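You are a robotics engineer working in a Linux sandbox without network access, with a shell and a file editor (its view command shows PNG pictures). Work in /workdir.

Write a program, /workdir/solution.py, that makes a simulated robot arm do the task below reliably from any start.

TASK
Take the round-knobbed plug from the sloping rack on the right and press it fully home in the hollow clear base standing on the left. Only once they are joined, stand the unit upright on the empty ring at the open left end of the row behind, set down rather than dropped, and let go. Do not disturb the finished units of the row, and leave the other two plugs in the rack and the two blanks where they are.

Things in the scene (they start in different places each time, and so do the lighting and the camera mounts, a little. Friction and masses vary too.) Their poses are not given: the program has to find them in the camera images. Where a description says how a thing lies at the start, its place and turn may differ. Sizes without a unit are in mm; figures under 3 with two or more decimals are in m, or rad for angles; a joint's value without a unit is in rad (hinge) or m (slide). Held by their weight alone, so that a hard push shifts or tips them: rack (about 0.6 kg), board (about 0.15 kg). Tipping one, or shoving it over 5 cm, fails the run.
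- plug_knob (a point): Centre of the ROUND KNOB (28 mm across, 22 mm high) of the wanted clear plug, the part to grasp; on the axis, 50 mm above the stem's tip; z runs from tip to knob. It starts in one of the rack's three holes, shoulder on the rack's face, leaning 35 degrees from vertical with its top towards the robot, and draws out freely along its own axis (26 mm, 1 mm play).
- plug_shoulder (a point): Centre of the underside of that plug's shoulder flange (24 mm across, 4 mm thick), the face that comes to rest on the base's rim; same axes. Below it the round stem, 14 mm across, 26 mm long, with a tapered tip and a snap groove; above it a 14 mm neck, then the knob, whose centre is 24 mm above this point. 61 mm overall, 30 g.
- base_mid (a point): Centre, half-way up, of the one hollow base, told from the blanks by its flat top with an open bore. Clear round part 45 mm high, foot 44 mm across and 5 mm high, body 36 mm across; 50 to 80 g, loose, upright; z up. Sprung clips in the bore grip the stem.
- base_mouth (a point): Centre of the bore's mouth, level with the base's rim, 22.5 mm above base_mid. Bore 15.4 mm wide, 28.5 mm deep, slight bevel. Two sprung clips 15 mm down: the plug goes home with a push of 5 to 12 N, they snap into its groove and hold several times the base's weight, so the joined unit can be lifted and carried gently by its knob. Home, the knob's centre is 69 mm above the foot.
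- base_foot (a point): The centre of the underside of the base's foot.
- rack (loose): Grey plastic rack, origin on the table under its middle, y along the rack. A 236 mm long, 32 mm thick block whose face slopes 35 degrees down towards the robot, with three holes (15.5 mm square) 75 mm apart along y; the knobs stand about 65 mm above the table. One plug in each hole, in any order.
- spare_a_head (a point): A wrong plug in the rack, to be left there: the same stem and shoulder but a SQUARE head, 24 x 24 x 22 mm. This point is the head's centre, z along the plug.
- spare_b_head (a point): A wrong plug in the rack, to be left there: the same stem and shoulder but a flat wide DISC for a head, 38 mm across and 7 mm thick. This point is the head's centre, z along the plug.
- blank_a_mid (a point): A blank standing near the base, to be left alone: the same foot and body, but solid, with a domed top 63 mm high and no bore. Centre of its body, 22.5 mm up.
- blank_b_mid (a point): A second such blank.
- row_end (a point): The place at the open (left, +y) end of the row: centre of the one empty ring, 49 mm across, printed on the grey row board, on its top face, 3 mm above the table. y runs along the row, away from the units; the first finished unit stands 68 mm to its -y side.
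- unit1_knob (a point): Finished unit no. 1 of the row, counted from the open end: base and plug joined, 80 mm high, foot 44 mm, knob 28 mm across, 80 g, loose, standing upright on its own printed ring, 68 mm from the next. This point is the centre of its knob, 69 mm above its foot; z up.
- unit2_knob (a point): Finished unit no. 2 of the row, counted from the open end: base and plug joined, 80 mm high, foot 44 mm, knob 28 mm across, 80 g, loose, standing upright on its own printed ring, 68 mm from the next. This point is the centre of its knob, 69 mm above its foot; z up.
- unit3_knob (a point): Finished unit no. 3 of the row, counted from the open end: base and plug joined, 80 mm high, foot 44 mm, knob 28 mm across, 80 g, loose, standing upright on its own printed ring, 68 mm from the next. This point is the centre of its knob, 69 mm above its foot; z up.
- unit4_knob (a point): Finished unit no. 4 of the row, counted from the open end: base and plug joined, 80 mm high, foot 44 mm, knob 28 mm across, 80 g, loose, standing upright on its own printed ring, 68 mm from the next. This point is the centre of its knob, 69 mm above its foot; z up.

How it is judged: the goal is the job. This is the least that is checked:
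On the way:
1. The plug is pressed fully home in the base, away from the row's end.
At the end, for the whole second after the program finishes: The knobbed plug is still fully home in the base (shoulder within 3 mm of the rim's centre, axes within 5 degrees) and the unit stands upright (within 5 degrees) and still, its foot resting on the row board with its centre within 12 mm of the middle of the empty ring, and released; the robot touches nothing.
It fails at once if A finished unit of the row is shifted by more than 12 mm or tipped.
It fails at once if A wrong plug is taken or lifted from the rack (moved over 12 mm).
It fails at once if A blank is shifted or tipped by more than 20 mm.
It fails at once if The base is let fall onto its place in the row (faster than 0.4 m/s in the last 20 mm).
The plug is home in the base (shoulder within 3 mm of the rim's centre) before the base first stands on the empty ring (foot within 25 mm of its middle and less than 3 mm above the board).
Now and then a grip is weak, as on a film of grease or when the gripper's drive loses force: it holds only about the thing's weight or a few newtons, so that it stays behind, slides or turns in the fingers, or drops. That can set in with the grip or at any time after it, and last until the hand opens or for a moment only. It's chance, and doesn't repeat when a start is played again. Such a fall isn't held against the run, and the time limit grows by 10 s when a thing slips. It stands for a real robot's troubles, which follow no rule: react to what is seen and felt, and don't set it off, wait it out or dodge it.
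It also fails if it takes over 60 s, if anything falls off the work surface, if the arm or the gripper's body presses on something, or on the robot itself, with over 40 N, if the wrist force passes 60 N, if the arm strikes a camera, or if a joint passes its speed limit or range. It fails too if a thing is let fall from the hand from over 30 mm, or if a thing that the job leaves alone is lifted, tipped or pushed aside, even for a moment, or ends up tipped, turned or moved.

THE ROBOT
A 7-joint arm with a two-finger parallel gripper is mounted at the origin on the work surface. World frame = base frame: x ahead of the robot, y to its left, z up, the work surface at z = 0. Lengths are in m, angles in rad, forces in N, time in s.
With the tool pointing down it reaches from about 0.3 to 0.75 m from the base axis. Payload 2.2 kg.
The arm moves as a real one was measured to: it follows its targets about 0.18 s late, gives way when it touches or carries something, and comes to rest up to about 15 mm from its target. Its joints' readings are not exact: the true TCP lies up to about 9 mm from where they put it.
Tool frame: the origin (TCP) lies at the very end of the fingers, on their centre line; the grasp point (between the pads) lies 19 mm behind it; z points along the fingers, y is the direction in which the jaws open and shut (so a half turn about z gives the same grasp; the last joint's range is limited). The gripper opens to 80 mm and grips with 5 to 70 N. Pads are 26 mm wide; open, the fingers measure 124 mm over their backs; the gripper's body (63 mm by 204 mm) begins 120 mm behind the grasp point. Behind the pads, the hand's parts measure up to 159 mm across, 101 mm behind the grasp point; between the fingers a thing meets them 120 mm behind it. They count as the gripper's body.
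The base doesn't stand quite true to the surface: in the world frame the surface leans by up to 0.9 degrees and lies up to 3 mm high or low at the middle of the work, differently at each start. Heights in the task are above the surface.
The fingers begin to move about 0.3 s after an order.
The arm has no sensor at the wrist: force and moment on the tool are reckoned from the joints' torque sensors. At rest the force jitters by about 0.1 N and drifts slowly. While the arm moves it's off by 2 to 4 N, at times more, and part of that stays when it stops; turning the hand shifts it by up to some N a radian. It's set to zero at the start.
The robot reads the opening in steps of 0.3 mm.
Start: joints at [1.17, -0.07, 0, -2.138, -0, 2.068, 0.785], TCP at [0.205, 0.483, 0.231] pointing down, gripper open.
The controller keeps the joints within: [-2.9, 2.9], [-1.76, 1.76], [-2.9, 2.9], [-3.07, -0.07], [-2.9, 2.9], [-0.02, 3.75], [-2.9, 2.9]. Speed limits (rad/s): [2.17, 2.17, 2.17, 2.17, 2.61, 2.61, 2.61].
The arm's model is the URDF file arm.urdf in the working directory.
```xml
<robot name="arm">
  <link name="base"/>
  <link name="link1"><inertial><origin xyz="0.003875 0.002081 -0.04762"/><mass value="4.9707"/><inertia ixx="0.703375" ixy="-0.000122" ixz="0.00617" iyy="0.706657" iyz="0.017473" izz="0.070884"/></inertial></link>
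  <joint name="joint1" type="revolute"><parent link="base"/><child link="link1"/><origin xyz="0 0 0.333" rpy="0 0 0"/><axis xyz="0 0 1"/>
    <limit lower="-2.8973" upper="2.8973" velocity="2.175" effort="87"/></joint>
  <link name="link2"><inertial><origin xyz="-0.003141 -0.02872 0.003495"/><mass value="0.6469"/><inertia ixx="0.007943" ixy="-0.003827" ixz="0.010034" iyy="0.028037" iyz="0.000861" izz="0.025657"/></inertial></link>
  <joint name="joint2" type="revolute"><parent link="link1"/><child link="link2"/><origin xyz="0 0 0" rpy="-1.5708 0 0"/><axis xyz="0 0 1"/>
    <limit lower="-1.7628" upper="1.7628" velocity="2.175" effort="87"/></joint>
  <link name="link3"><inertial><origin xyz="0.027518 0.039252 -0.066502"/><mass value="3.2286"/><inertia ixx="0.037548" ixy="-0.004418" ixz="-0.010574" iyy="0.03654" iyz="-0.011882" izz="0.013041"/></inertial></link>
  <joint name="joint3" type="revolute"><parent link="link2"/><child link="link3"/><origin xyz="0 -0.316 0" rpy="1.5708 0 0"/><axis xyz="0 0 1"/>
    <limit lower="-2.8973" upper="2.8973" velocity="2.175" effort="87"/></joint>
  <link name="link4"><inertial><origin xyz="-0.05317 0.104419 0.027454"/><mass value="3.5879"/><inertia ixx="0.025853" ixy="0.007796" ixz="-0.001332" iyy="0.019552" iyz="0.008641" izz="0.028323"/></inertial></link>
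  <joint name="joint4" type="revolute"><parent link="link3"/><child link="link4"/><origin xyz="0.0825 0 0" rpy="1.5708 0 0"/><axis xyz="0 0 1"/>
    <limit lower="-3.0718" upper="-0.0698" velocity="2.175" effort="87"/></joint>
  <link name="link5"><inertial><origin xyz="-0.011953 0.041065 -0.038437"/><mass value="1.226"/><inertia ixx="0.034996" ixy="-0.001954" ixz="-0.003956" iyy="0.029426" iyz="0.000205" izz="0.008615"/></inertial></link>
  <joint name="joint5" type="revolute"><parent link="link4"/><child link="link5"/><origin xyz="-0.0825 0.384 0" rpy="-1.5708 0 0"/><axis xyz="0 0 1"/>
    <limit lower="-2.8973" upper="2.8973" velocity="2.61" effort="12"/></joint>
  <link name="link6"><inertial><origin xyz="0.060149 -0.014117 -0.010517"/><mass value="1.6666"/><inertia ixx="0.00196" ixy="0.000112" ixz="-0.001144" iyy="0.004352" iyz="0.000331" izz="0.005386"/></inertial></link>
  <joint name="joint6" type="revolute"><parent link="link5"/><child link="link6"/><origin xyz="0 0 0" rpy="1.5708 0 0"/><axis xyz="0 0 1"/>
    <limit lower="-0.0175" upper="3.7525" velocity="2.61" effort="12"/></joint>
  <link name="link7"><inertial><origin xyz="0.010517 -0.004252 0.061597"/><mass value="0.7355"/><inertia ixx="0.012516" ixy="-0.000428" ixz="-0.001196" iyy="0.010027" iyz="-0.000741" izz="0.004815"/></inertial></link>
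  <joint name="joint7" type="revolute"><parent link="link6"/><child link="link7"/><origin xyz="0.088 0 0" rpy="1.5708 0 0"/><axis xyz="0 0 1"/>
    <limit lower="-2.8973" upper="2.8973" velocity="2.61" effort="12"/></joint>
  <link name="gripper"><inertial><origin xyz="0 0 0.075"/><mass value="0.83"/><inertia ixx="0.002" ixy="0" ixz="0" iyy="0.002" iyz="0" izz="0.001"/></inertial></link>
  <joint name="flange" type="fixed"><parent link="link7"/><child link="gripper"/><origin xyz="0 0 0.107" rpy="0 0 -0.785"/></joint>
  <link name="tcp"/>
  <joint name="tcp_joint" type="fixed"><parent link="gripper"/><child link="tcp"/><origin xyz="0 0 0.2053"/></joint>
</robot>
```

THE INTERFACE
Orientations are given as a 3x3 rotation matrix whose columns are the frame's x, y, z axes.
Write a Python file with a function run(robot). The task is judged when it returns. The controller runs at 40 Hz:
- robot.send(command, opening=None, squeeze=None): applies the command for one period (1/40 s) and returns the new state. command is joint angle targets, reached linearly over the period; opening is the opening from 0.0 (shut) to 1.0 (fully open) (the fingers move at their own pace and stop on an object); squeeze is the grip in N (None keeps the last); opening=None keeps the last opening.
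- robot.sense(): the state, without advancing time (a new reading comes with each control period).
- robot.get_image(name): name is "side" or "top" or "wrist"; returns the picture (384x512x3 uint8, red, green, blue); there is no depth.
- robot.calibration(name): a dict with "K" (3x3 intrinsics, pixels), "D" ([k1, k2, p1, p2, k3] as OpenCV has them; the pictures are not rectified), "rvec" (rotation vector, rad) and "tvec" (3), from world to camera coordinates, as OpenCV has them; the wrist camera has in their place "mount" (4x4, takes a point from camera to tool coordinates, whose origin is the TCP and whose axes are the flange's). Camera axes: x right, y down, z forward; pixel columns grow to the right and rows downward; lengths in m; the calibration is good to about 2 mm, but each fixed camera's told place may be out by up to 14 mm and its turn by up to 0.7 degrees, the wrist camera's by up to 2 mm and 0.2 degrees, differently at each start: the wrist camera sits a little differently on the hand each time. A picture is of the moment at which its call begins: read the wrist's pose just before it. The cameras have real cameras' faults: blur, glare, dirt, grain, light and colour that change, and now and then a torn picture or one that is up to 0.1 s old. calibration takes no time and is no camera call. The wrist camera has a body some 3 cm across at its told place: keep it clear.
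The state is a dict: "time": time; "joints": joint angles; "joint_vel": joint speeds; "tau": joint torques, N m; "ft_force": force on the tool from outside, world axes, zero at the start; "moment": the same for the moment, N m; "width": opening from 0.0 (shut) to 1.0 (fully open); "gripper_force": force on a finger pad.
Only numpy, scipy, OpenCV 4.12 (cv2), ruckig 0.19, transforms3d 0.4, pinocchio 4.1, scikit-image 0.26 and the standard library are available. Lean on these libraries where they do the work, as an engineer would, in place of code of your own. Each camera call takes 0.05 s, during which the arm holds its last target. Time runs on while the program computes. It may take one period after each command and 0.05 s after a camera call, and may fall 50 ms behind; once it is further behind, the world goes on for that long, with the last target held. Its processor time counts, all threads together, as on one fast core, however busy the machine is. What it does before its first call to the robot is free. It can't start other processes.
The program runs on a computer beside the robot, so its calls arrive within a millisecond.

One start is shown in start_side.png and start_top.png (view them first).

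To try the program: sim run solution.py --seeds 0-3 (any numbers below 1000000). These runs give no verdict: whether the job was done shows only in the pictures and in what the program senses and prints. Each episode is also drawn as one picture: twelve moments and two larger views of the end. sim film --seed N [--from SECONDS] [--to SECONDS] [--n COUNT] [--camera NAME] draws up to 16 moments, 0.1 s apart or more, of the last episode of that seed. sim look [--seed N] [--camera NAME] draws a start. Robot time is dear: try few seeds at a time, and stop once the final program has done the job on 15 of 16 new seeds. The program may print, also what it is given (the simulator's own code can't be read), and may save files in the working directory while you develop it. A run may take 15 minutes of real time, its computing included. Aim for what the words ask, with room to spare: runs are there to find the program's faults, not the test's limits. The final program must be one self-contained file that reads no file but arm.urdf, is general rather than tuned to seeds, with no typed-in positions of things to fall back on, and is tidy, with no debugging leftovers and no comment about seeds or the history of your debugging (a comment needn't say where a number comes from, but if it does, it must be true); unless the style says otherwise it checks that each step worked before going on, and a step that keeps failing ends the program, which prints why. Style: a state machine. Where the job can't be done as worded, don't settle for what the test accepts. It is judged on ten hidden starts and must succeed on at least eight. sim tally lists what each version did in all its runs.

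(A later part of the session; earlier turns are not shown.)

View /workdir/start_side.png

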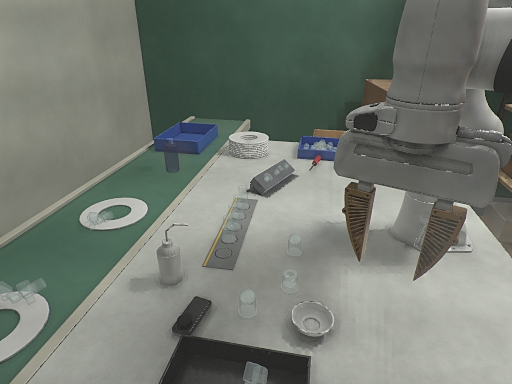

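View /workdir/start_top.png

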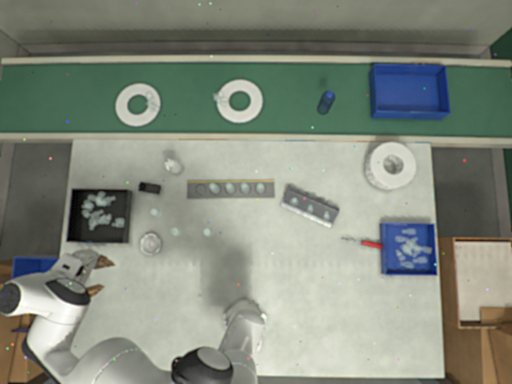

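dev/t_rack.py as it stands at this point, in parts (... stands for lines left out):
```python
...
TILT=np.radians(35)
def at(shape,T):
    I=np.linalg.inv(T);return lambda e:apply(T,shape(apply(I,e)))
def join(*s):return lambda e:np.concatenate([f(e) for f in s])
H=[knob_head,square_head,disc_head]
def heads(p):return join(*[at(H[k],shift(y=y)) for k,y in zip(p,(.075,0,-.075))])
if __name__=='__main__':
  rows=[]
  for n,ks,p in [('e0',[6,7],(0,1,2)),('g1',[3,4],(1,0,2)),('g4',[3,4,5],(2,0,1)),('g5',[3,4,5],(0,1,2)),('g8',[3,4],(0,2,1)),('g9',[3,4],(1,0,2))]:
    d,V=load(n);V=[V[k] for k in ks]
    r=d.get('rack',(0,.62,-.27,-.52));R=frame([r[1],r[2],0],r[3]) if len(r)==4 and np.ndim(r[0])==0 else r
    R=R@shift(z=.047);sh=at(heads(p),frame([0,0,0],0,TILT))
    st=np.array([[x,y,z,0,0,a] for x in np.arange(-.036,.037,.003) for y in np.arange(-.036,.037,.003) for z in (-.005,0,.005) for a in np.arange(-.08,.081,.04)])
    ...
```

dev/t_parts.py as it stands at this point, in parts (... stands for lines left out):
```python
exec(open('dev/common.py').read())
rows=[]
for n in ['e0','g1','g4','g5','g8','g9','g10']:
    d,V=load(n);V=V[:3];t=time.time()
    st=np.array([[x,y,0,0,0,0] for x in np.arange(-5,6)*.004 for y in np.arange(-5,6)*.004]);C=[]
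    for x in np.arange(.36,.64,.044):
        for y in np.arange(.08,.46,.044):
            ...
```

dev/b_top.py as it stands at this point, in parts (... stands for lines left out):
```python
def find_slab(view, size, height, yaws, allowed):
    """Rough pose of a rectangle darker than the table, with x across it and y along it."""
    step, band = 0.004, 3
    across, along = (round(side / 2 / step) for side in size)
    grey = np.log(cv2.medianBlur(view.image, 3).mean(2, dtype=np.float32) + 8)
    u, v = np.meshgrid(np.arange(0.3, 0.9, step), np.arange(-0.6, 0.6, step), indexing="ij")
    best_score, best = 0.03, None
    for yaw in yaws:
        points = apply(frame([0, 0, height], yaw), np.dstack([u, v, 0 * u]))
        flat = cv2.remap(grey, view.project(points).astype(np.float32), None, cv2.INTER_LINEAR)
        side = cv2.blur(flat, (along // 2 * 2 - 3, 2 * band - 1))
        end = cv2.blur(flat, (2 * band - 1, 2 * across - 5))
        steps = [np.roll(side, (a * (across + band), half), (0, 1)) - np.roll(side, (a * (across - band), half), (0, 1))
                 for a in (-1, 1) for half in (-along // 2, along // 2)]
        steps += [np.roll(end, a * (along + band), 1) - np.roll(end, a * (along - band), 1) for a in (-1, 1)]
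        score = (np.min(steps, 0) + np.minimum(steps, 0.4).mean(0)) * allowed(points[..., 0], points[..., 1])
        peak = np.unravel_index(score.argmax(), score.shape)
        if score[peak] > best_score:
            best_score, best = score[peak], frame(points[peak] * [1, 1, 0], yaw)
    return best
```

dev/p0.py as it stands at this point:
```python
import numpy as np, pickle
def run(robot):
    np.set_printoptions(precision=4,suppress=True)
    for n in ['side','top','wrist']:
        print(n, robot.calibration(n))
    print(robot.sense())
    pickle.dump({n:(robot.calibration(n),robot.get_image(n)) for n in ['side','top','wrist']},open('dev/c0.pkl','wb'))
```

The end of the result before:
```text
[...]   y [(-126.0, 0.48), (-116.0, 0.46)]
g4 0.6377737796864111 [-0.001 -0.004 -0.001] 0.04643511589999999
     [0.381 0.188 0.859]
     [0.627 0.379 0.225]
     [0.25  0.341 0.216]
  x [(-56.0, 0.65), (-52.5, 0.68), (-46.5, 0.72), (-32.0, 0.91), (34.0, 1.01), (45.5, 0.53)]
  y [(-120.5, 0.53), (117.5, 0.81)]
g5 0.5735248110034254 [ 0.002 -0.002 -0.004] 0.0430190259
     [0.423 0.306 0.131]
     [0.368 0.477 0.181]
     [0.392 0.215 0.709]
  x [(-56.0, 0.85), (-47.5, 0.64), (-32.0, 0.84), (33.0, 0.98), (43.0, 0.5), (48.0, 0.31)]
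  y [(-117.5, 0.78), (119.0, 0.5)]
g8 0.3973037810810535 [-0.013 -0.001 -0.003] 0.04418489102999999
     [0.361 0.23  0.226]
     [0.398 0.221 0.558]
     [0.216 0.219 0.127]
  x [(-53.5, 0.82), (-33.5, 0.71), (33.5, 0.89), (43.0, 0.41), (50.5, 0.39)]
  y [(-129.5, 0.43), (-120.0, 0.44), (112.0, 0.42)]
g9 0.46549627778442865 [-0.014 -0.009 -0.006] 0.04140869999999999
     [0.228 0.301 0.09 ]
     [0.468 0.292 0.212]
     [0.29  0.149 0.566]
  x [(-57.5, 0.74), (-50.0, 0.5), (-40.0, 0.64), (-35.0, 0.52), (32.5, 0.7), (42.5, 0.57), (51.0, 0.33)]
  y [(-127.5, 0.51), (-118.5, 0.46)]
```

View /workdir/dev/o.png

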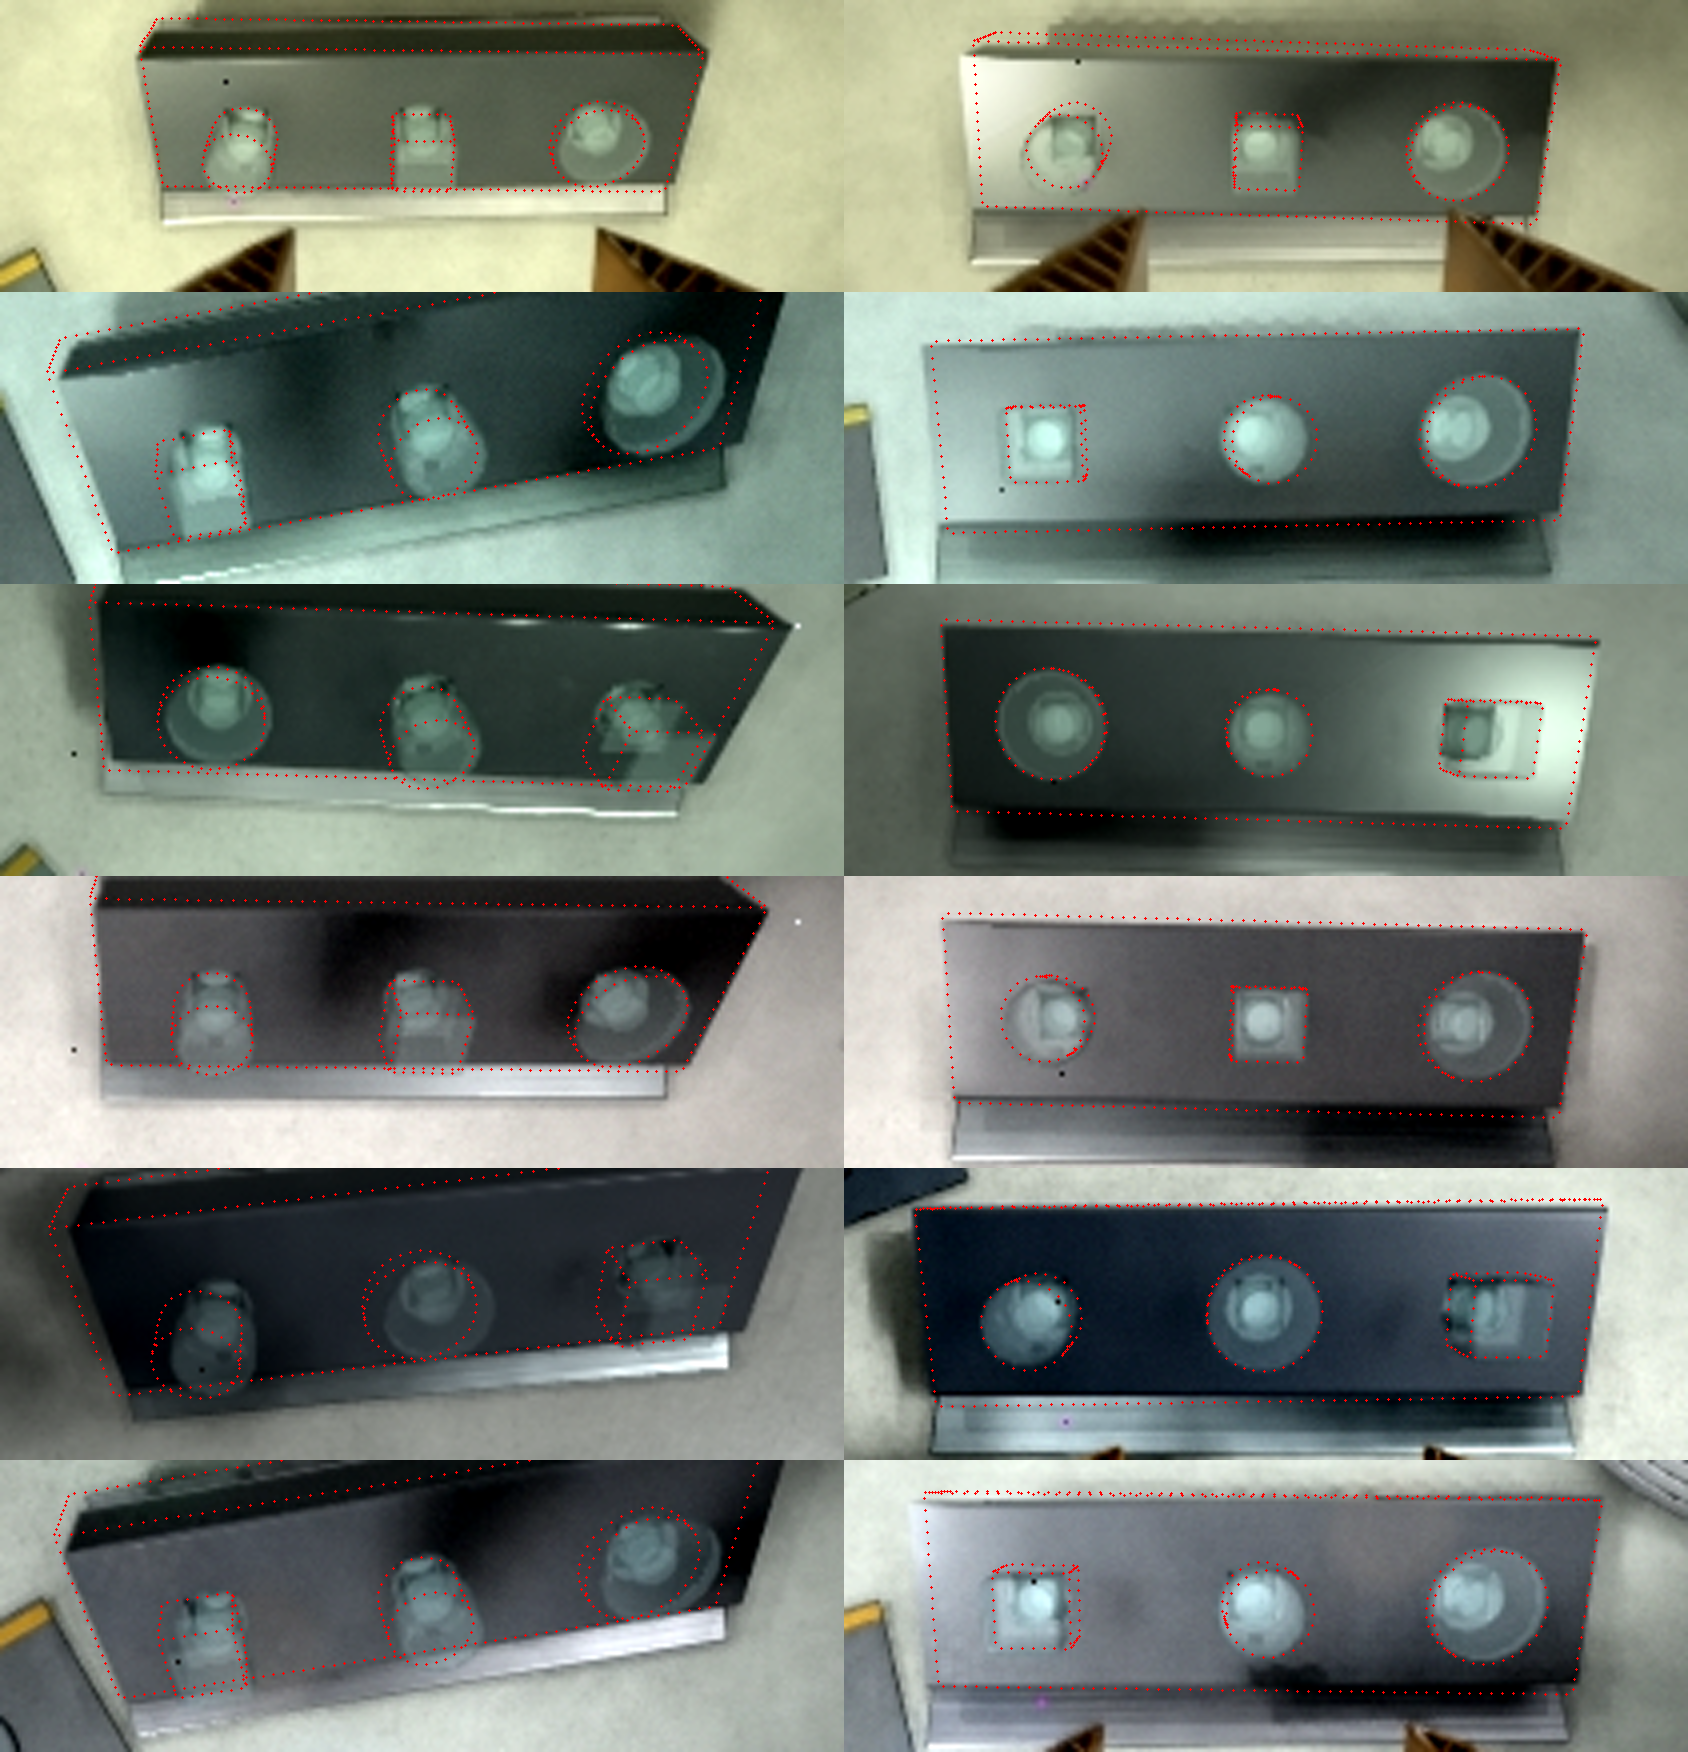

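```bash
cd /workdir; cat > dev/t_rack2.py <<'E'
exec(open('dev/t_rack.py').read().split("if __name__")[0])
def face(e):
    c=np.array([[-.033,-.118,0],[.033,-.118,0],[.033,.118,0],[-.033,.118,0]])
    return np.concatenate([line(c[i-1],c[i],.004 if i%2 else .008) for i in range(4)])
def hull_box(eye):
    S=box(eye,(.012,.012),.013,.035);m=S.mean(1);b=np.array([[-.012,-.012,.013],[.012,.012,.035]])
    n=((np.abs(m-b[0])<1e-9)&(eye<b[0])).sum(1)+((np.abs(m-b[1])<1e-9)&(eye>b[1])).sum(1);return S[n==1]
def hull_knob(eye):
    f=np.arctan2(eye[1],eye[0]);h=np.arccos(min(1,.014/np.hypot(*eye[:2])))
    return np.concatenate([cylinder(eye,.014,.013,.035,top=False),arc(.014,.035,f+h,f+2*np.pi-h)])
Tt=frame([0,0,0],0,TILT);rows=[]
for n,ks,p in [('e0',[6,7,8],(0,1,2)),('g1',[3,4],(1,0,2)),('g4',[3,4,5],(2,0,1)),('g5',[3,4,5],(0,1,2)),('g8',[3,4],(0,2,1)),('g9',[3,4],(1,0,2))]:
    d,V=load(n);o=[]
    r=d.get('rack',(0,.62,-.27,-.52));R=frame([r[1],r[2],0],r[3]) if len(r)==4 and np.ndim(r[0])==0 else r
    R=R@shift(z=.044)
    for k in ks:
        v=[V[k]];t=time.time();f=v[0].field
        v[0].field=cv2.GaussianBlur(f,(0,0),1.5)
        st=np.array([[x,y,0,0,0,a] for x in np.arange(-.04,.041,.004) for y in np.arange(-.04,.041,.004) for a in np.arange(-.12,.121,.04)])
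        sh=at(join(face,heads((0,0,0))),Tt)
        P=displaced(R,st);s=clarity(v,sh,P);T=P[s.argmax()]
        T,s=refine(v,sh,T,[.002,.002,.004,0,0,.02],4);v[0].field=f
        T,s=refine(v,at(face,Tt),T,[.001,.001,.002,0,0,.01],7)
        F=T@Tt
        for HH in (H,[hull_knob,hull_box,disc_head]):
            S=np.array([[refine(v,h,F@shift(y=y),[.0006,.0006,0,0,0,0],3)[1] for h in HH] for y in (.075,0,-.075)])
            sc=sorted([(round(sum(S[i,q[i]] for i in range(3)),2).item(),q) for q in permutations(range(3))])[::-1]
            print(n,k,sc[0][1]==p,sc[0][0],round(sc[0][0]-sc[1][0],2),end=' | ')
        T2,s2=refine(v,at(join(face,heads(p)),Tt),T,[.001,.001,.002,0,0,.01],7)
        print(round(s,2),T[:3,3]*1e3,(T2-T)[:3,3]*1e3,round(np.degrees(np.arctan2(T[1,0],T[0,0])),1),round(time.time()-t,2))
        o.append(draw(v[0],[(heads(p),T2@Tt),(face,T2@Tt)],(105,36),4))
    rows.append(np.hstack([o[0],o[-1]]))
cv2.imwrite('dev/o.png',np.vstack(rows))
E
OMP_NUM_THREADS=1 python dev/t_rack2.py
```

View /workdir/dev/o.png

```text
e0 6 True 1.16 0.05 | e0 6 True 1.18 0.06 | 0.99 [ 603.545 -269.095   48.351] [ 0.133 -0.076 -0.601] -29.9 15.99
e0 7 True 1.67 0.12 | e0 7 True 1.65 0.15 | 0.9 [ 603.799 -265.198   45.849] [-0.357 -0.118  0.5  ] -30.2 0.45
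e0 8 True 1.67 0.23 | e0 8 True 1.68 0.22 | 0.93 [ 602.061 -265.748   46.734] [ 0.407 -0.036 -0.539] -29.4 0.23
g1 3 True 1.55 0.22 | g1 3 True 1.54 0.18 | 0.78 [ 625.099 -305.252   47.727] [ 0.31   0.627 -0.529] -14.3 1.26
g1 4 True 1.95 0.44 | g1 4 True 1.82 0.36 | 0.98 [ 628.758 -298.899   45.65 ] [-0.362  0.096 -0.245] -14.9 1.47
g4 3 True 1.2 0.13 | g4 3 True 1.26 0.08 | 0.94 [ 591.632 -313.974   50.684] [ 0.402  0.56  -0.105] -40.0 1.06
g4 4 True 2.11 0.39 | g4 4 True 2.03 0.34 | 0.93 [ 593.478 -310.015   48.569] [ 0.174  0.208 -0.307] -39.8 0.24
g4 5 True 2.07 0.44 | g4 5 True 2.03 0.38 | 0.98 [ 592.653 -311.941   47.767] [ 0.706  0.713 -0.936] -39.3 0.23
g5 3 True 1.2 0.14 | g5 3 True 1.18 0.02 | 0.93 [ 551.461 -303.472   43.752] [ 0.095  0.164 -0.5  ] -29.7 13.12
g5 4 True 1.62 0.19 | g5 4 True 1.49 0.14 | 0.84 [ 554.473 -299.8     43.996] [-1.354 -0.012 -0.936] -29.9 1.06
g5 5 True 1.85 0.3 | g5 5 True 1.72 0.26 | 0.99 [ 553.847 -303.656   42.426] [-0.7    0.162  0.235] -30.0 0.3
g8 3 True 1.14 0.22 | g8 3 True 1.2 0.16 | 0.94 [ 509.129 -253.463   49.036] [ 0.163  0.294 -1.142] -20.2 9.3
g8 4 True 1.76 0.3 | g8 4 True 1.66 0.25 | 1.01 [ 513.121 -246.95    47.16 ] [-0.237 -0.076 -0.879] -20.0 0.8
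g9 3 True 0.85 0.21 | g9 3 True 0.83 0.16 | 0.92 [ 604.688 -358.02    49.97 ] [ 0.558  1.34  -0.806] -19.8 3.54
g9 4 True 1.65 0.25 | g9 4 True 1.49 0.18 | 0.86 [ 608.661 -352.19    47.864] [-0.422  0.671 -0.206] -19.6 0.51
```

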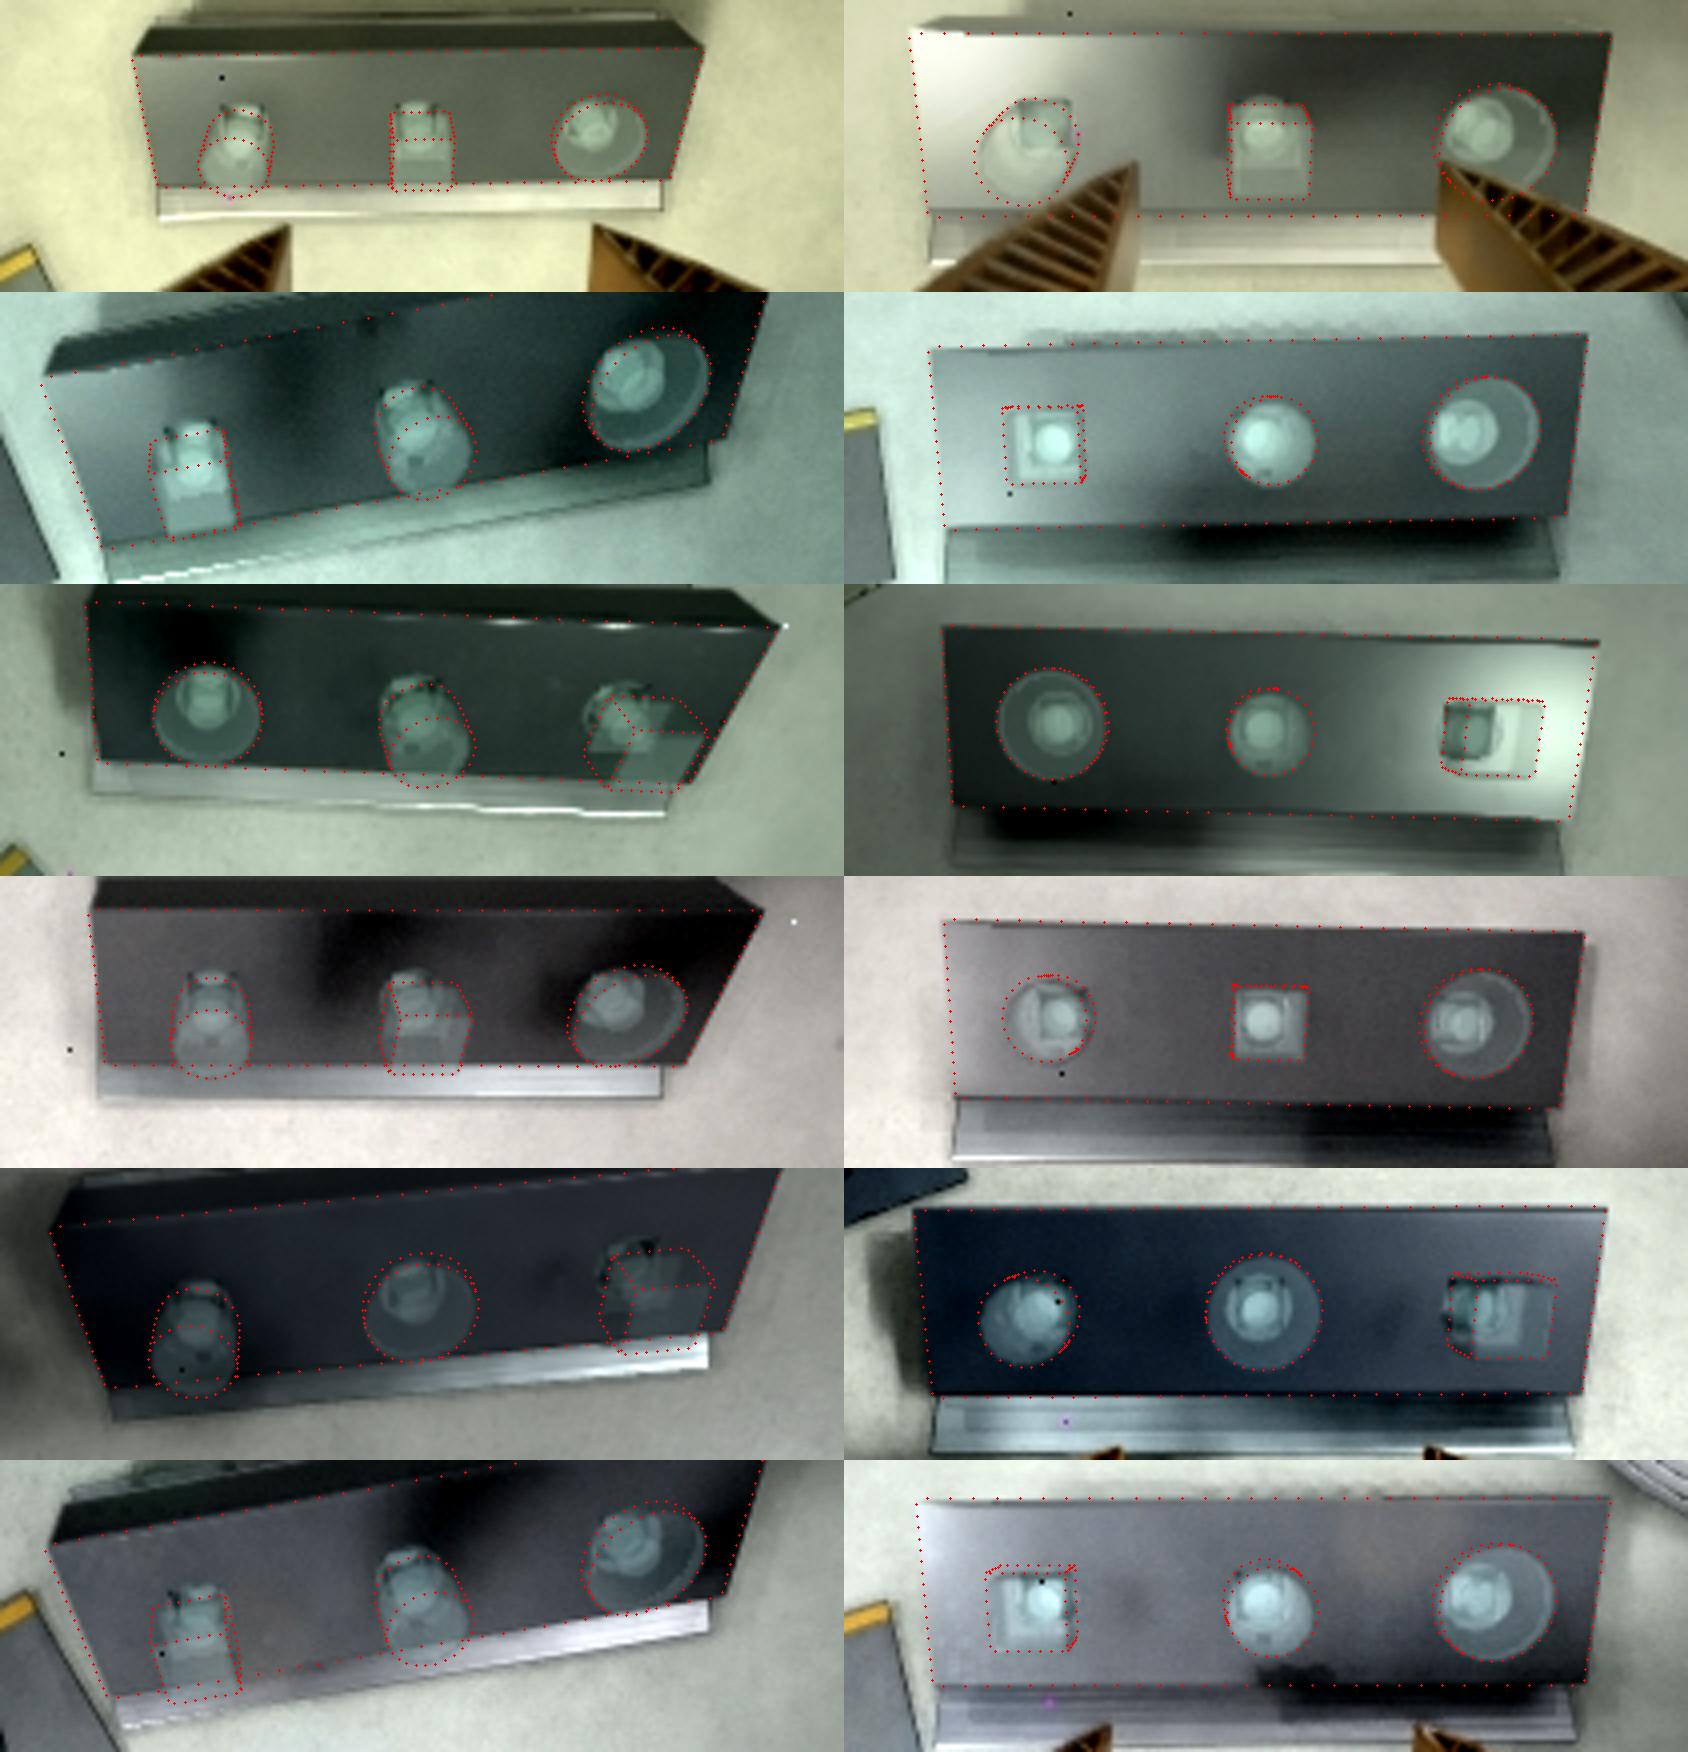

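```bash
cd /workdir; (cat dev/head.py dev/a_arm.py; cat <<'E'
def run(robot):
    arm=Arm(robot);shots=[];log=[]
    arm.watch=lambda:log.append((arm.q,arm.state))
    cal={n:robot.calibration(n) for n in ['side','top','wrist']}
    def look():
        arm.settle(.0005,1)
        for i in range(3):
            s=robot.sense();shots.append((arm.fk(s['joints']),robot.get_image('wrist'),s['time'],s))
        arm.state=robot.sense()
    T=hand_pose([.50,.16,.11])
    arm.travel(T);look()
    for d,g in [((0,-.015,0),1),((0,.015,0),1),((.015,0,0),.6),((-.015,0,0),.6),((0,0,.015),.35),((0,0,-.015),.35)]:
        arm.move(shift(*d)@T,opening=g);arm.move(T);look()
    for d in (.002,.004,.006,.004,.002,0):
        arm.move(shift(y=d)@T,opening=0);look()
    pickle.dump(dict(cal=cal,log=log,shots=shots),open('dev/h.pkl','wb'))
E
) > dev/p3.py; sim run dev/p3.py --seeds 8; cat > dev/t_h.py <<'E'
exec(open('dev/common.py').read())
d,V=load('h')
def rings(e):return np.concatenate([arc(.0235,0)+[0,-.068*i,0] for i in range(5)])
P=displaced(shift(.64,.19,.003),np.array([[x,y,0,0,0,a] for x in np.arange(-.04,.04,.003) for y in np.arange(-.04,.04,.003) for a in np.arange(-.1,.1,.02)]))
T=P[np.concatenate([clarity(V[:1],rings,P[i:i+100]) for i in range(0,len(P),100)]).argmax()]
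T,s=refine(V[:1],rings,T,[.002,.002,.003,0,0,.01])
for k,v in enumerate(V):
    U,s=refine([v],rings,T,[.002,.002,0,0,0,.01],12);print(d['shots'][3*k+1][0][:3,3]*1e3,U[:3,3]*1e3,round(np.degrees(U[1,0]),2),round(s,2),d['shots'][3*k][3]['width'])
cv2.imwrite('dev/o.png',np.vstack([np.hstack([cv2.resize(V[k].image[130:350,100:512,::-1]*2,None,fx=2,fy=2,interpolation=2) for k in ks]) for ks in ((0,3),(6,12))]))
E
OMP_NUM_THREADS=1 python dev/t_h.py
```

View /workdir/dev/o.png

```text
seed 8: ran (23.57 s)
  peaks (forces smoothed over 0.04 s; joint_speed as a share of its limit): {'wrist_N': 2.43, 'joint_speed': 0.52}
seed 8 drawn, picture: /workdir/pics/film_14_8.png
1 run
[500.548 159.82  109.876] [649.609 171.706   7.319] 4.37 0.8 1.0002484472049689
[499.664 160.626 109.818] [649.489 171.696   7.319] 4.35 0.8 1.0002484472049689
[500.227 159.355 110.326] [649.491 171.633   7.319] 4.39 0.8 1.0002484472049689
[499.705 160.259 109.71 ] [649.472 171.678   7.319] 4.46 0.8 0.5986335403726708
[500.338 159.653 110.015] [649.565 171.766   7.319] 4.37 0.8 0.5986335403726708
[499.62  159.907 109.996] [649.715 171.576   7.319] 4.37 0.8 0.34857142857142853
[500.398 160.18  110.29 ] [649.693 171.417   7.319] 4.43 0.8 0.34857142857142853
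[499.701 162.433 110.106] [649.666 171.483   7.319] 4.38 0.81 0.0075776397515527946
[500.373 163.782 109.936] [649.718 171.695   7.319] 4.36 0.8 0.0075776397515527946
[499.613 166.485 110.031] [649.853 171.459   7.319] 4.4 0.8 0.0075776397515527946
[500.51  163.762 110.033] [649.85  171.64    7.319] 4.32 0.8 0.0075776397515527946
[500.234 162.397 109.929] [649.701 171.472   7.319] 4.37 0.81 0.0075776397515527946
[499.759 159.306 109.915] [649.579 171.583   7.319] 4.44 0.8 0.0075776397515527946
```

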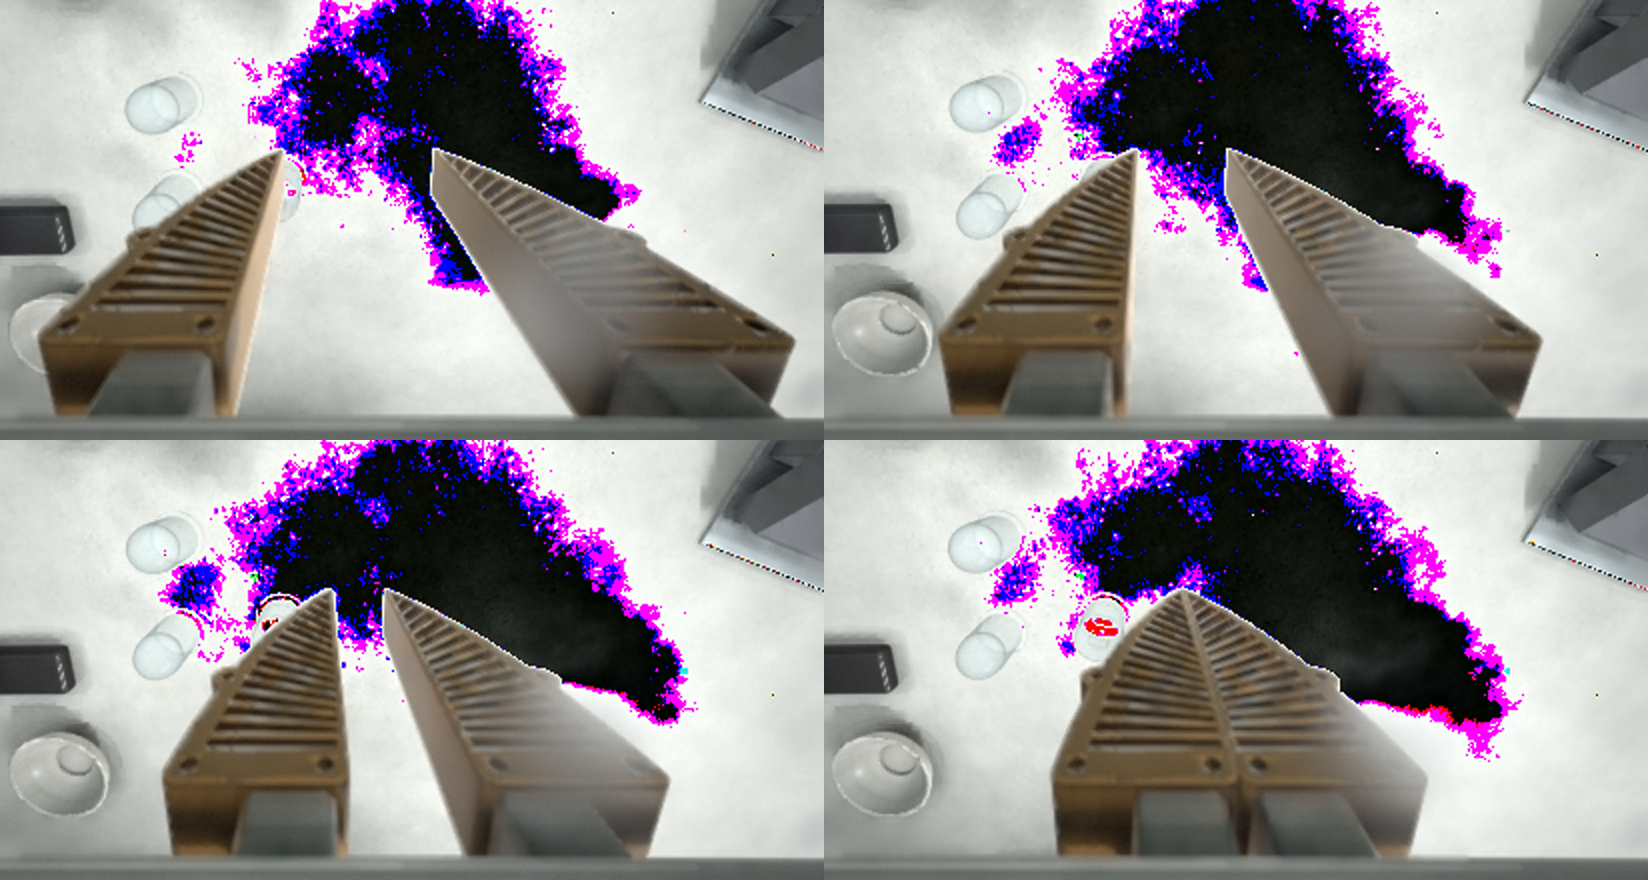

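```bash
cd /workdir; cat > dev/t_f.py <<'E'
exec(open('dev/common.py').read())
o=[]
def unp(c,uv,x):
    M=c['mount'];r=M[:3,:3]@np.linalg.solve(c['K'],[*uv,1]);return M[:3,3]+r*(x-M[0,3])/r[0]
for n in ['e0','g1','g4','g5','g8','g9','g10']:
    d,V=load(n);c=d['cal']['wrist'];print(n,c['mount'][:3,3]*1e3,np.degrees(Rotation.from_matrix(c['mount'][:3,:3]).as_euler('xyz')),c['K'][[0,1,0,1],[0,1,2,2]])
    v=View(np.median([w.image for w in V],0).astype('u1'),c['mount'],c)
    sh=lambda e:np.concatenate([line([x,y,0],[x,y,-.06],.002) for x in (.013,-.013) for y in (.04,-.04)])
    o.append(draw(v,[(sh,shift())],(70,36),6))
print([unp(c,p,.013)*1e3 for p in [(242,207),(319,207),(122,300),(215,300),(410,300),(500,300),(170,245),(432,247)]])
cv2.imwrite('dev/o.png',np.vstack([np.hstack(o[i:i+2]) for i in (0,2,4)]))
E
OMP_NUM_THREADS=1 python dev/t_f.py
```

View /workdir/dev/o.png

```text
e0 [  74.302  -21.541 -185.427] [-14.785  -0.011  90.014] [183.536 184.092 259.89  190.747]
g1 [  74.302  -21.541 -185.429] [-14.785  -0.011  90.014] [183.536 184.092 259.89  190.747]
g4 [  74.303  -21.542 -185.428] [-14.785  -0.011  90.014] [183.536 184.092 259.89  190.747]
g5 [  74.3    -21.538 -185.431] [-14.785  -0.011  90.014] [183.536 184.092 259.89  190.747]
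g8 [  74.3    -21.538 -185.431] [-14.785  -0.011  90.014] [183.536 184.092 259.89  190.747]
g9 [  74.302  -21.54  -185.433] [-14.785  -0.011  90.014] [183.536 184.092 259.89  190.747]
g10 [  74.302  -21.541 -185.429] [-14.785  -0.011  90.014] [183.536 184.092 259.89  190.747]
[array([ 13.   , -39.136, -15.431]), array([ 13.   ,  36.37 , -15.468]), array([  13.   ,  -77.136, -125.128]), array([  13.   ,  -39.655, -125.13 ]), array([  13.   ,   38.896, -125.133]), array([  13.   ,   75.135, -125.135]), array([ 13.   , -77.173, -84.218]), array([ 13.   ,  82.778, -86.489])]
```

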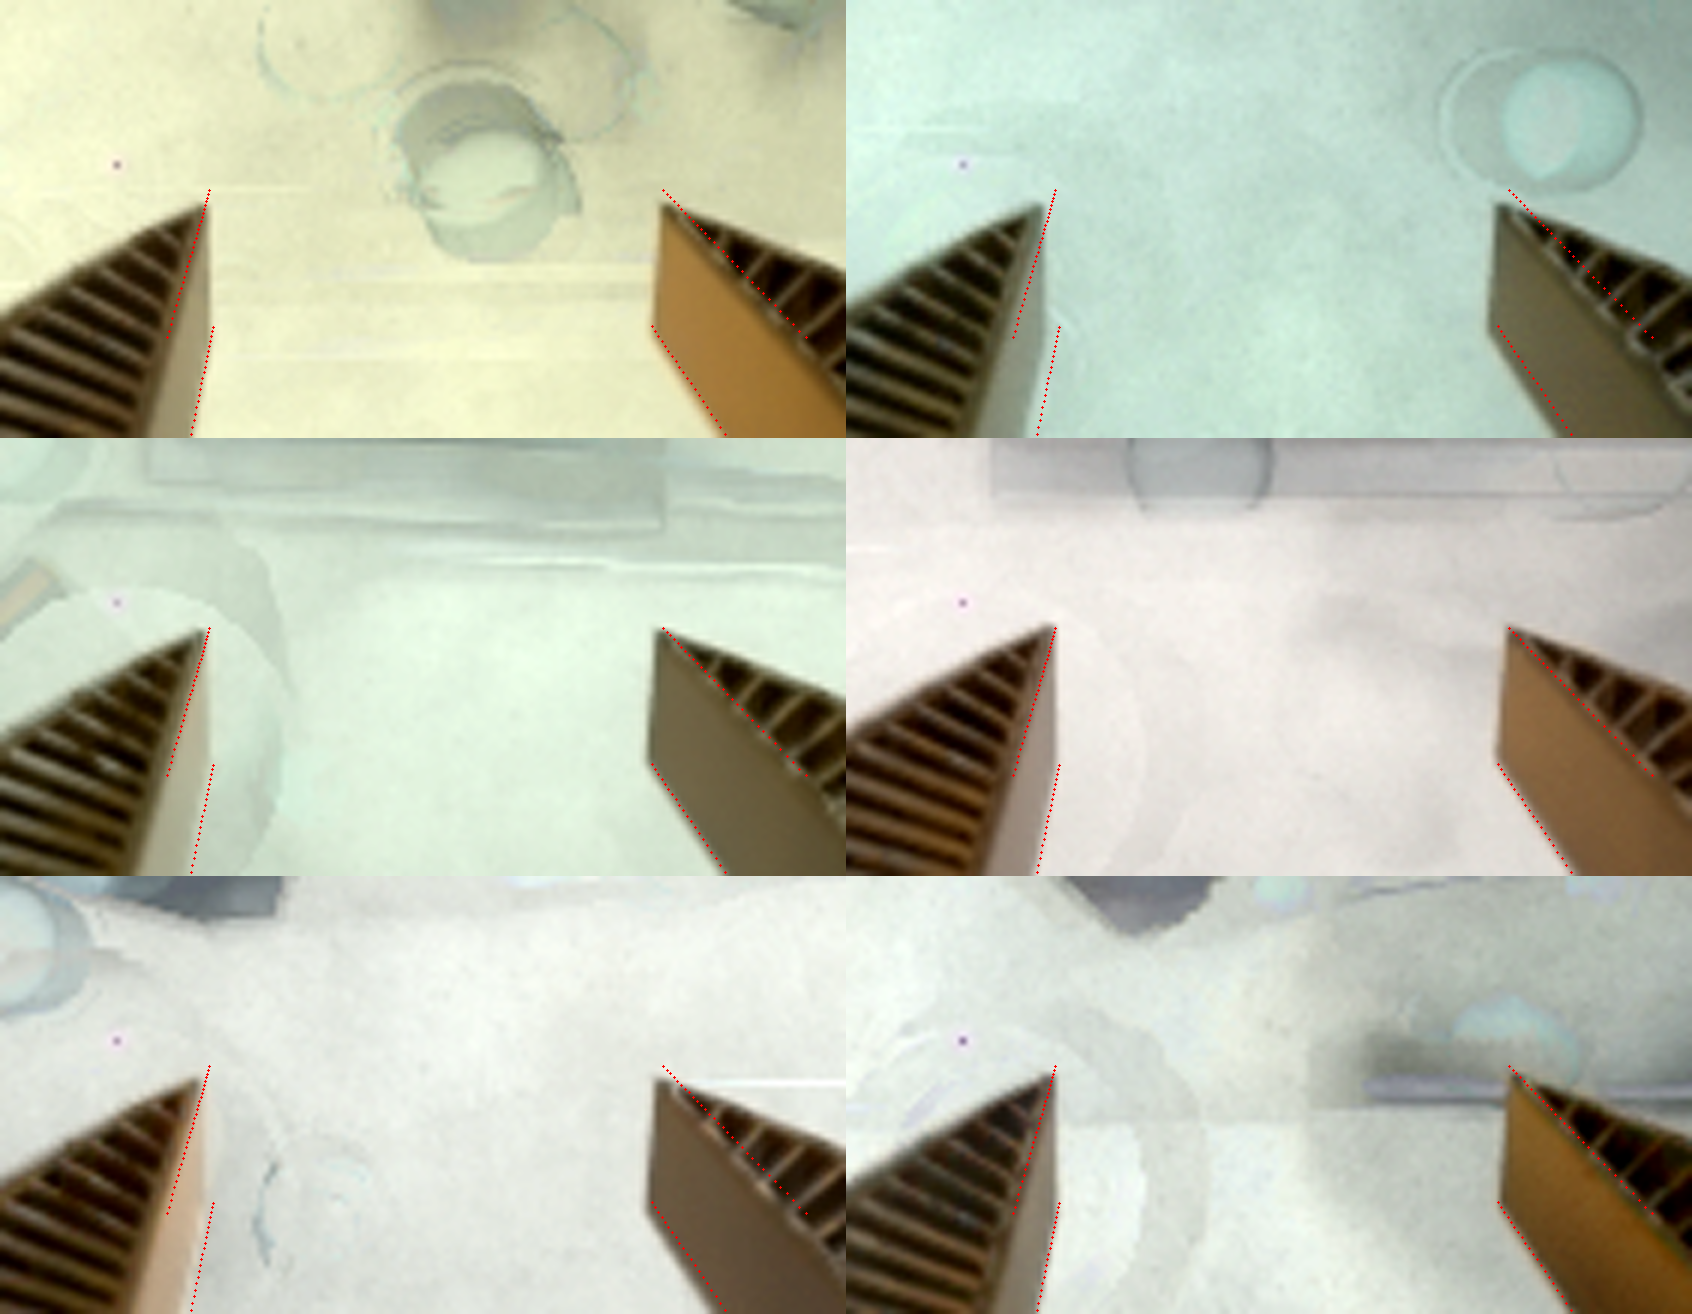

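```bash
cd /workdir; cat > dev/t_g.py <<'E'
exec(open('dev/common.py').read())
def pads(e):return np.concatenate([line(*p,.002) for y in (-.04,.04) for p in (([.013,y,0],[-.013,y,0]),([-.013,y,0],[-.013,y,-.06]))])
def rings(e):return np.concatenate([arc(.0235,0)+[0,-.068*i,0] for i in range(5)])
for n in ['e0','g1','g4','g5','g8','g9','g10']:
    d,V=load(n);c=d['cal']['wrist'];o=[]
    for w in V[:4]:
        v=View(w.image,c['mount'],c);v.field=np.dstack([edge_field(w.image,.8),np.ones((384,512),'f4')])
        T,s=refine([v],pads,shift(),[.0015,.0015,0,0,0,0]);o+=[*T[:2,3]*1e3,s]
    print(n,np.round(o,2))
    if n=='e0':continue
    ct=d['cal']['top'];B=find_slab(View(d['top'],fixed_camera(ct),ct),(.084,.405),.0,np.radians(np.arange(-15,16,3)),lambda x,y:(y>-.15)&(x>.35)&(np.hypot(x,y)<.8))
    P=displaced(B@shift(y=.136,z=.003),np.array([[x,y,0,0,0,a] for x in np.arange(-.04,.04,.003) for y in np.arange(-.033,.034,.003) for a in np.arange(-.06,.061,.02)]))
    T=P[np.concatenate([clarity(V[2:3],rings,P[i:i+100]) for i in range(0,len(P),100)]).argmax()]
    T,s=refine(V[1:3],rings,T,[.002,.002,.003,0,0,.01]);print('   ',s,(np.linalg.inv(B)@T)[:3,3])
    for ax,l,xs in (('x',lambda e:line([0,-.3,0],[0,.05,0]),np.arange(-.06,.06,.0005)),('y',lambda e:line([-.035,0,0],[.035,0,0]),np.arange(-.37,.09,.0005))):
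        s=clarity(V[1:3],l,[T@shift(**{ax:x}) for x in xs]);print('    ',ax,[(round(xs[i]*1e3,1).item(),round(s[i],2).item()) for i in range(1,len(xs)-1) if s[i]>max(s[i-1],s[i+1],.45)])
E
OMP_NUM_THREADS=1 python dev/t_g.py
python - <<'E'
s=open('dev/b_top.py').read()
s=s.replace("    u, v = np.meshgrid","    blue = (view.image[..., 2] > 1.35 * view.image[..., 0] + 8).astype(np.float32)\n    u, v = np.meshgrid")
s=s.replace("        flat = cv2.remap(grey, view.project(points).astype(np.float32), None, cv2.INTER_LINEAR)\n","        pixels = view.project(points).astype(np.float32)\n        flat = cv2.remap(grey, pixels, None, cv2.INTER_LINEAR)\n        plain = cv2.blur(cv2.remap(blue, pixels, None, cv2.INTER_LINEAR), (2 * along, 2 * across)) < 0.15\n")
s=s.replace("* allowed(","* plain * allowed(").replace("        peak =","        if DBG is not None:DBG.append((score.max(),*points[np.unravel_index(score.argmax(),score.shape)][:2]))\n        peak =")
exec(open('dev/common.py').read());exec(s)
c=pickle.load(open('dev/c0.pkl','rb'))['top'][0]
for k in range(30):
    im=cv2.imread(f'dev/top/{k}.png')[...,::-1].copy();v=View(im,fixed_camera(c),c);DBG=[]
    r=find_slab(v,(.088,.24),.03,np.radians(np.arange(-64,9,4)),lambda x,y:(y<-.15)&(x>.35)&(np.hypot(x,y)<.8));D=np.array(DBG)
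    p=v.project(r[:3,3]+[0,0,.03]).astype(int);m=im[p[1]-5:p[1]+5,p[0]-10:p[0]+10].mean((0,1))
    far=D[np.linalg.norm(D[:,1:]-r[:2,3],axis=1)>.06];print(k,r[:2,3],D[:,0].max().round(2),far[far[:,0].argmax()] if len(far) else '',round(m[2]/m[0],2),im[240:255,388:392].mean((0,1)))
E
```

```text
e0 [-1.55  0.    0.87 -1.66  0.    0.88 -1.62 -0.09  0.84 -1.62  0.    0.85]
g1 [-1.   -2.16  0.79 -1.59 -2.09  0.88 -1.47 -2.27  0.79 -0.88 -2.04  0.86]
    0.8209528787078781 [0.012 0.114 0.002]
     x [(-46.0, 1.01), (31.0, 0.74), (40.5, 0.71)]
     y [(-335.5, 0.68), (66.0, 0.84)]
g4 [-0.29 -0.63  0.74  0.77 -0.68  0.74  0.62 -0.62  0.77 -0.36 -0.73  0.74]
    0.7903561918876499 [0.009 0.132 0.006]
     x [(-44.0, 0.98), (32.0, 0.69), (42.0, 0.79)]
     y [(-337.5, 0.7), (63.5, 0.81)]
g5 [ 0.87 -0.08  0.83  0.6  -0.08  0.84  0.35 -0.15  0.89  0.62 -0.11  0.88]
    0.8495424711543528 [0.003 0.138 0.002]
     x [(-44.0, 1.09), (33.5, 0.83), (43.0, 0.93)]
     y [(-337.0, 0.81), (66.5, 0.82)]
g8 [-1.66 -1.25  0.72 -1.5  -1.5   0.75 -1.62 -1.46  0.79 -1.5  -1.41  0.79]
    0.8650740966222493 [-0.009  0.141  0.005]
     x [(-44.5, 1.02), (32.0, 0.78), (42.0, 0.87)]
     y [(-337.5, 0.58), (63.0, 0.85)]
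g9 [-0.59  0.    0.85 -0.84  0.    0.86 -0.89  0.09  0.88 -0.59  0.16  0.88]
    0.8205941442039065 [-0.019  0.123  0.002]
     x [(-43.5, 1.07), (33.5, 0.8), (43.0, 0.87)]
     y [(66.0, 0.84)]
g10 [-1.18 -2.18  0.85 -1.64 -1.99  0.88 -1.69 -1.99  0.88 -1.85 -2.33  0.69]
    0.7648607581853587 [-0.001  0.136  0.003]
     x [(-44.5, 0.95), (33.0, 0.67), (42.5, 0.75)]
     y [(-337.0, 0.5), (65.5, 0.81)]
0 [ 0.625 -0.273] 0.49 [ 0.19   0.719 -0.188] 1.07 [ 70.533  88.483 128.567]
1 [ 0.633 -0.302] 0.6 [ 0.372  0.662 -0.167] 1.13 [ 54.867  74.517 116.95 ]
2 [ 0.56  -0.334] 0.72 [ 0.293  0.527 -0.475] 1.0 [56.617 68.8   88.8  ]
3 [ 0.502 -0.289] 0.63 [ 0.249  0.376 -0.6  ] 1.03 [ 40.65   58.683 105.267]
4 [ 0.594 -0.331] 0.73 [ 0.246  0.356 -0.6  ] 1.01 [ 69.15   90.017 138.733]
5 [ 0.569 -0.302] 0.7 [ 0.183  0.717 -0.184] 1.18 [ 76.75   99.883 150.983]
6 [ 0.496 -0.42 ] 0.45 [ 0.251  0.524 -0.484] 1.03 [ 63.833  76.917 116.017]
7 [ 0.505 -0.286] 0.94 [ 0.151  0.427 -0.375] 0.96 [ 61.317  79.783 130.85 ]
8 [ 0.53  -0.236] 0.6 [ 0.309  0.604 -0.152] 1.02 [51.767 59.9   73.417]
9 [ 0.617 -0.352] 0.47 [ 0.218  0.633 -0.289] 1.0 [116.467 137.85  184.967]
10 [ 0.623 -0.351] 0.26 [ 0.243  0.56  -0.479] 1.03 [110.533 127.067 159.733]
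11 [ 0.518 -0.322] 0.64 [ 0.187  0.356 -0.596] 1.02 [115.167 142.533 215.2  ]
12 [ 0.55 -0.27] 0.73 [ 0.266  0.592 -0.184] 1.01 [128.417 144.383 187.117]
13 [ 0.558 -0.321] 0.66 [ 0.244  0.522 -0.496] 1.01 [ 56.783  74.767 106.767]
14 [ 0.56  -0.407] 0.89 [ 0.433  0.559 -0.471] 1.07 [ 68.65   88.133 121.983]
15 [ 0.549 -0.472] 0.73 [ 0.352  0.52  -0.6  ] 0.99 [ 67.283  91.517 153.2  ]
16 [ 0.497 -0.315] 0.66 [ 0.183  0.462 -0.501] 0.94 [206.683 213.133 234.4  ]
17 [ 0.529 -0.466] 0.58 [ 0.239  0.476 -0.584] 1.06 [ 60.483  78.683 128.233]
18 [ 0.615 -0.312] 0.48 [ 0.248  0.388 -0.6  ] 1.03 [ 91.483 131.85  222.983]
19 [ 0.508 -0.384] 0.81 [ 0.31   0.434 -0.527] 0.97 [110.783 118.367 138.717]
20 [ 0.566 -0.283] 0.74 [ 0.287  0.535 -0.474] 1.16 [ 78.2   98.45 137.1 ]
21 [ 0.604 -0.258] 0.89 [ 0.247  0.701 -0.161] 0.95 [ 68.45   80.85  105.633]
22 [ 0.575 -0.41 ] 0.79 [ 0.348  0.524 -0.512] 1.03 [34.633 49.417 90.067]
23 [ 0.549 -0.305] 0.67 [ 0.229  0.372 -0.564] 0.85 [ 80.6   92.9  118.45]
24 [ 0.516 -0.443] 0.55 [ 0.289  0.531 -0.503] 0.94 [26.117 37.517 63.533]
25 [ 0.624 -0.339] 0.72 [ 0.276  0.352 -0.6  ] 0.99 [ 74.533  90.467 129.733]
26 [ 0.549 -0.314] 0.78 [ 0.285  0.535 -0.502] 1.19 [ 74.133  94.983 139.5  ]
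27 [ 0.55  -0.409] 0.72 [ 0.397  0.489 -0.511] 0.97 [ 59.1    77.433 123.5  ]
28 [ 0.477 -0.296] 0.79 [ 0.216  0.464 -0.615] 0.99 [36.033 47.117 77.717]
29 [ 0.563 -0.29 ] 0.7 [ 0.18   0.703 -0.164] 0.83 [31.367 41.267 67.367]
```

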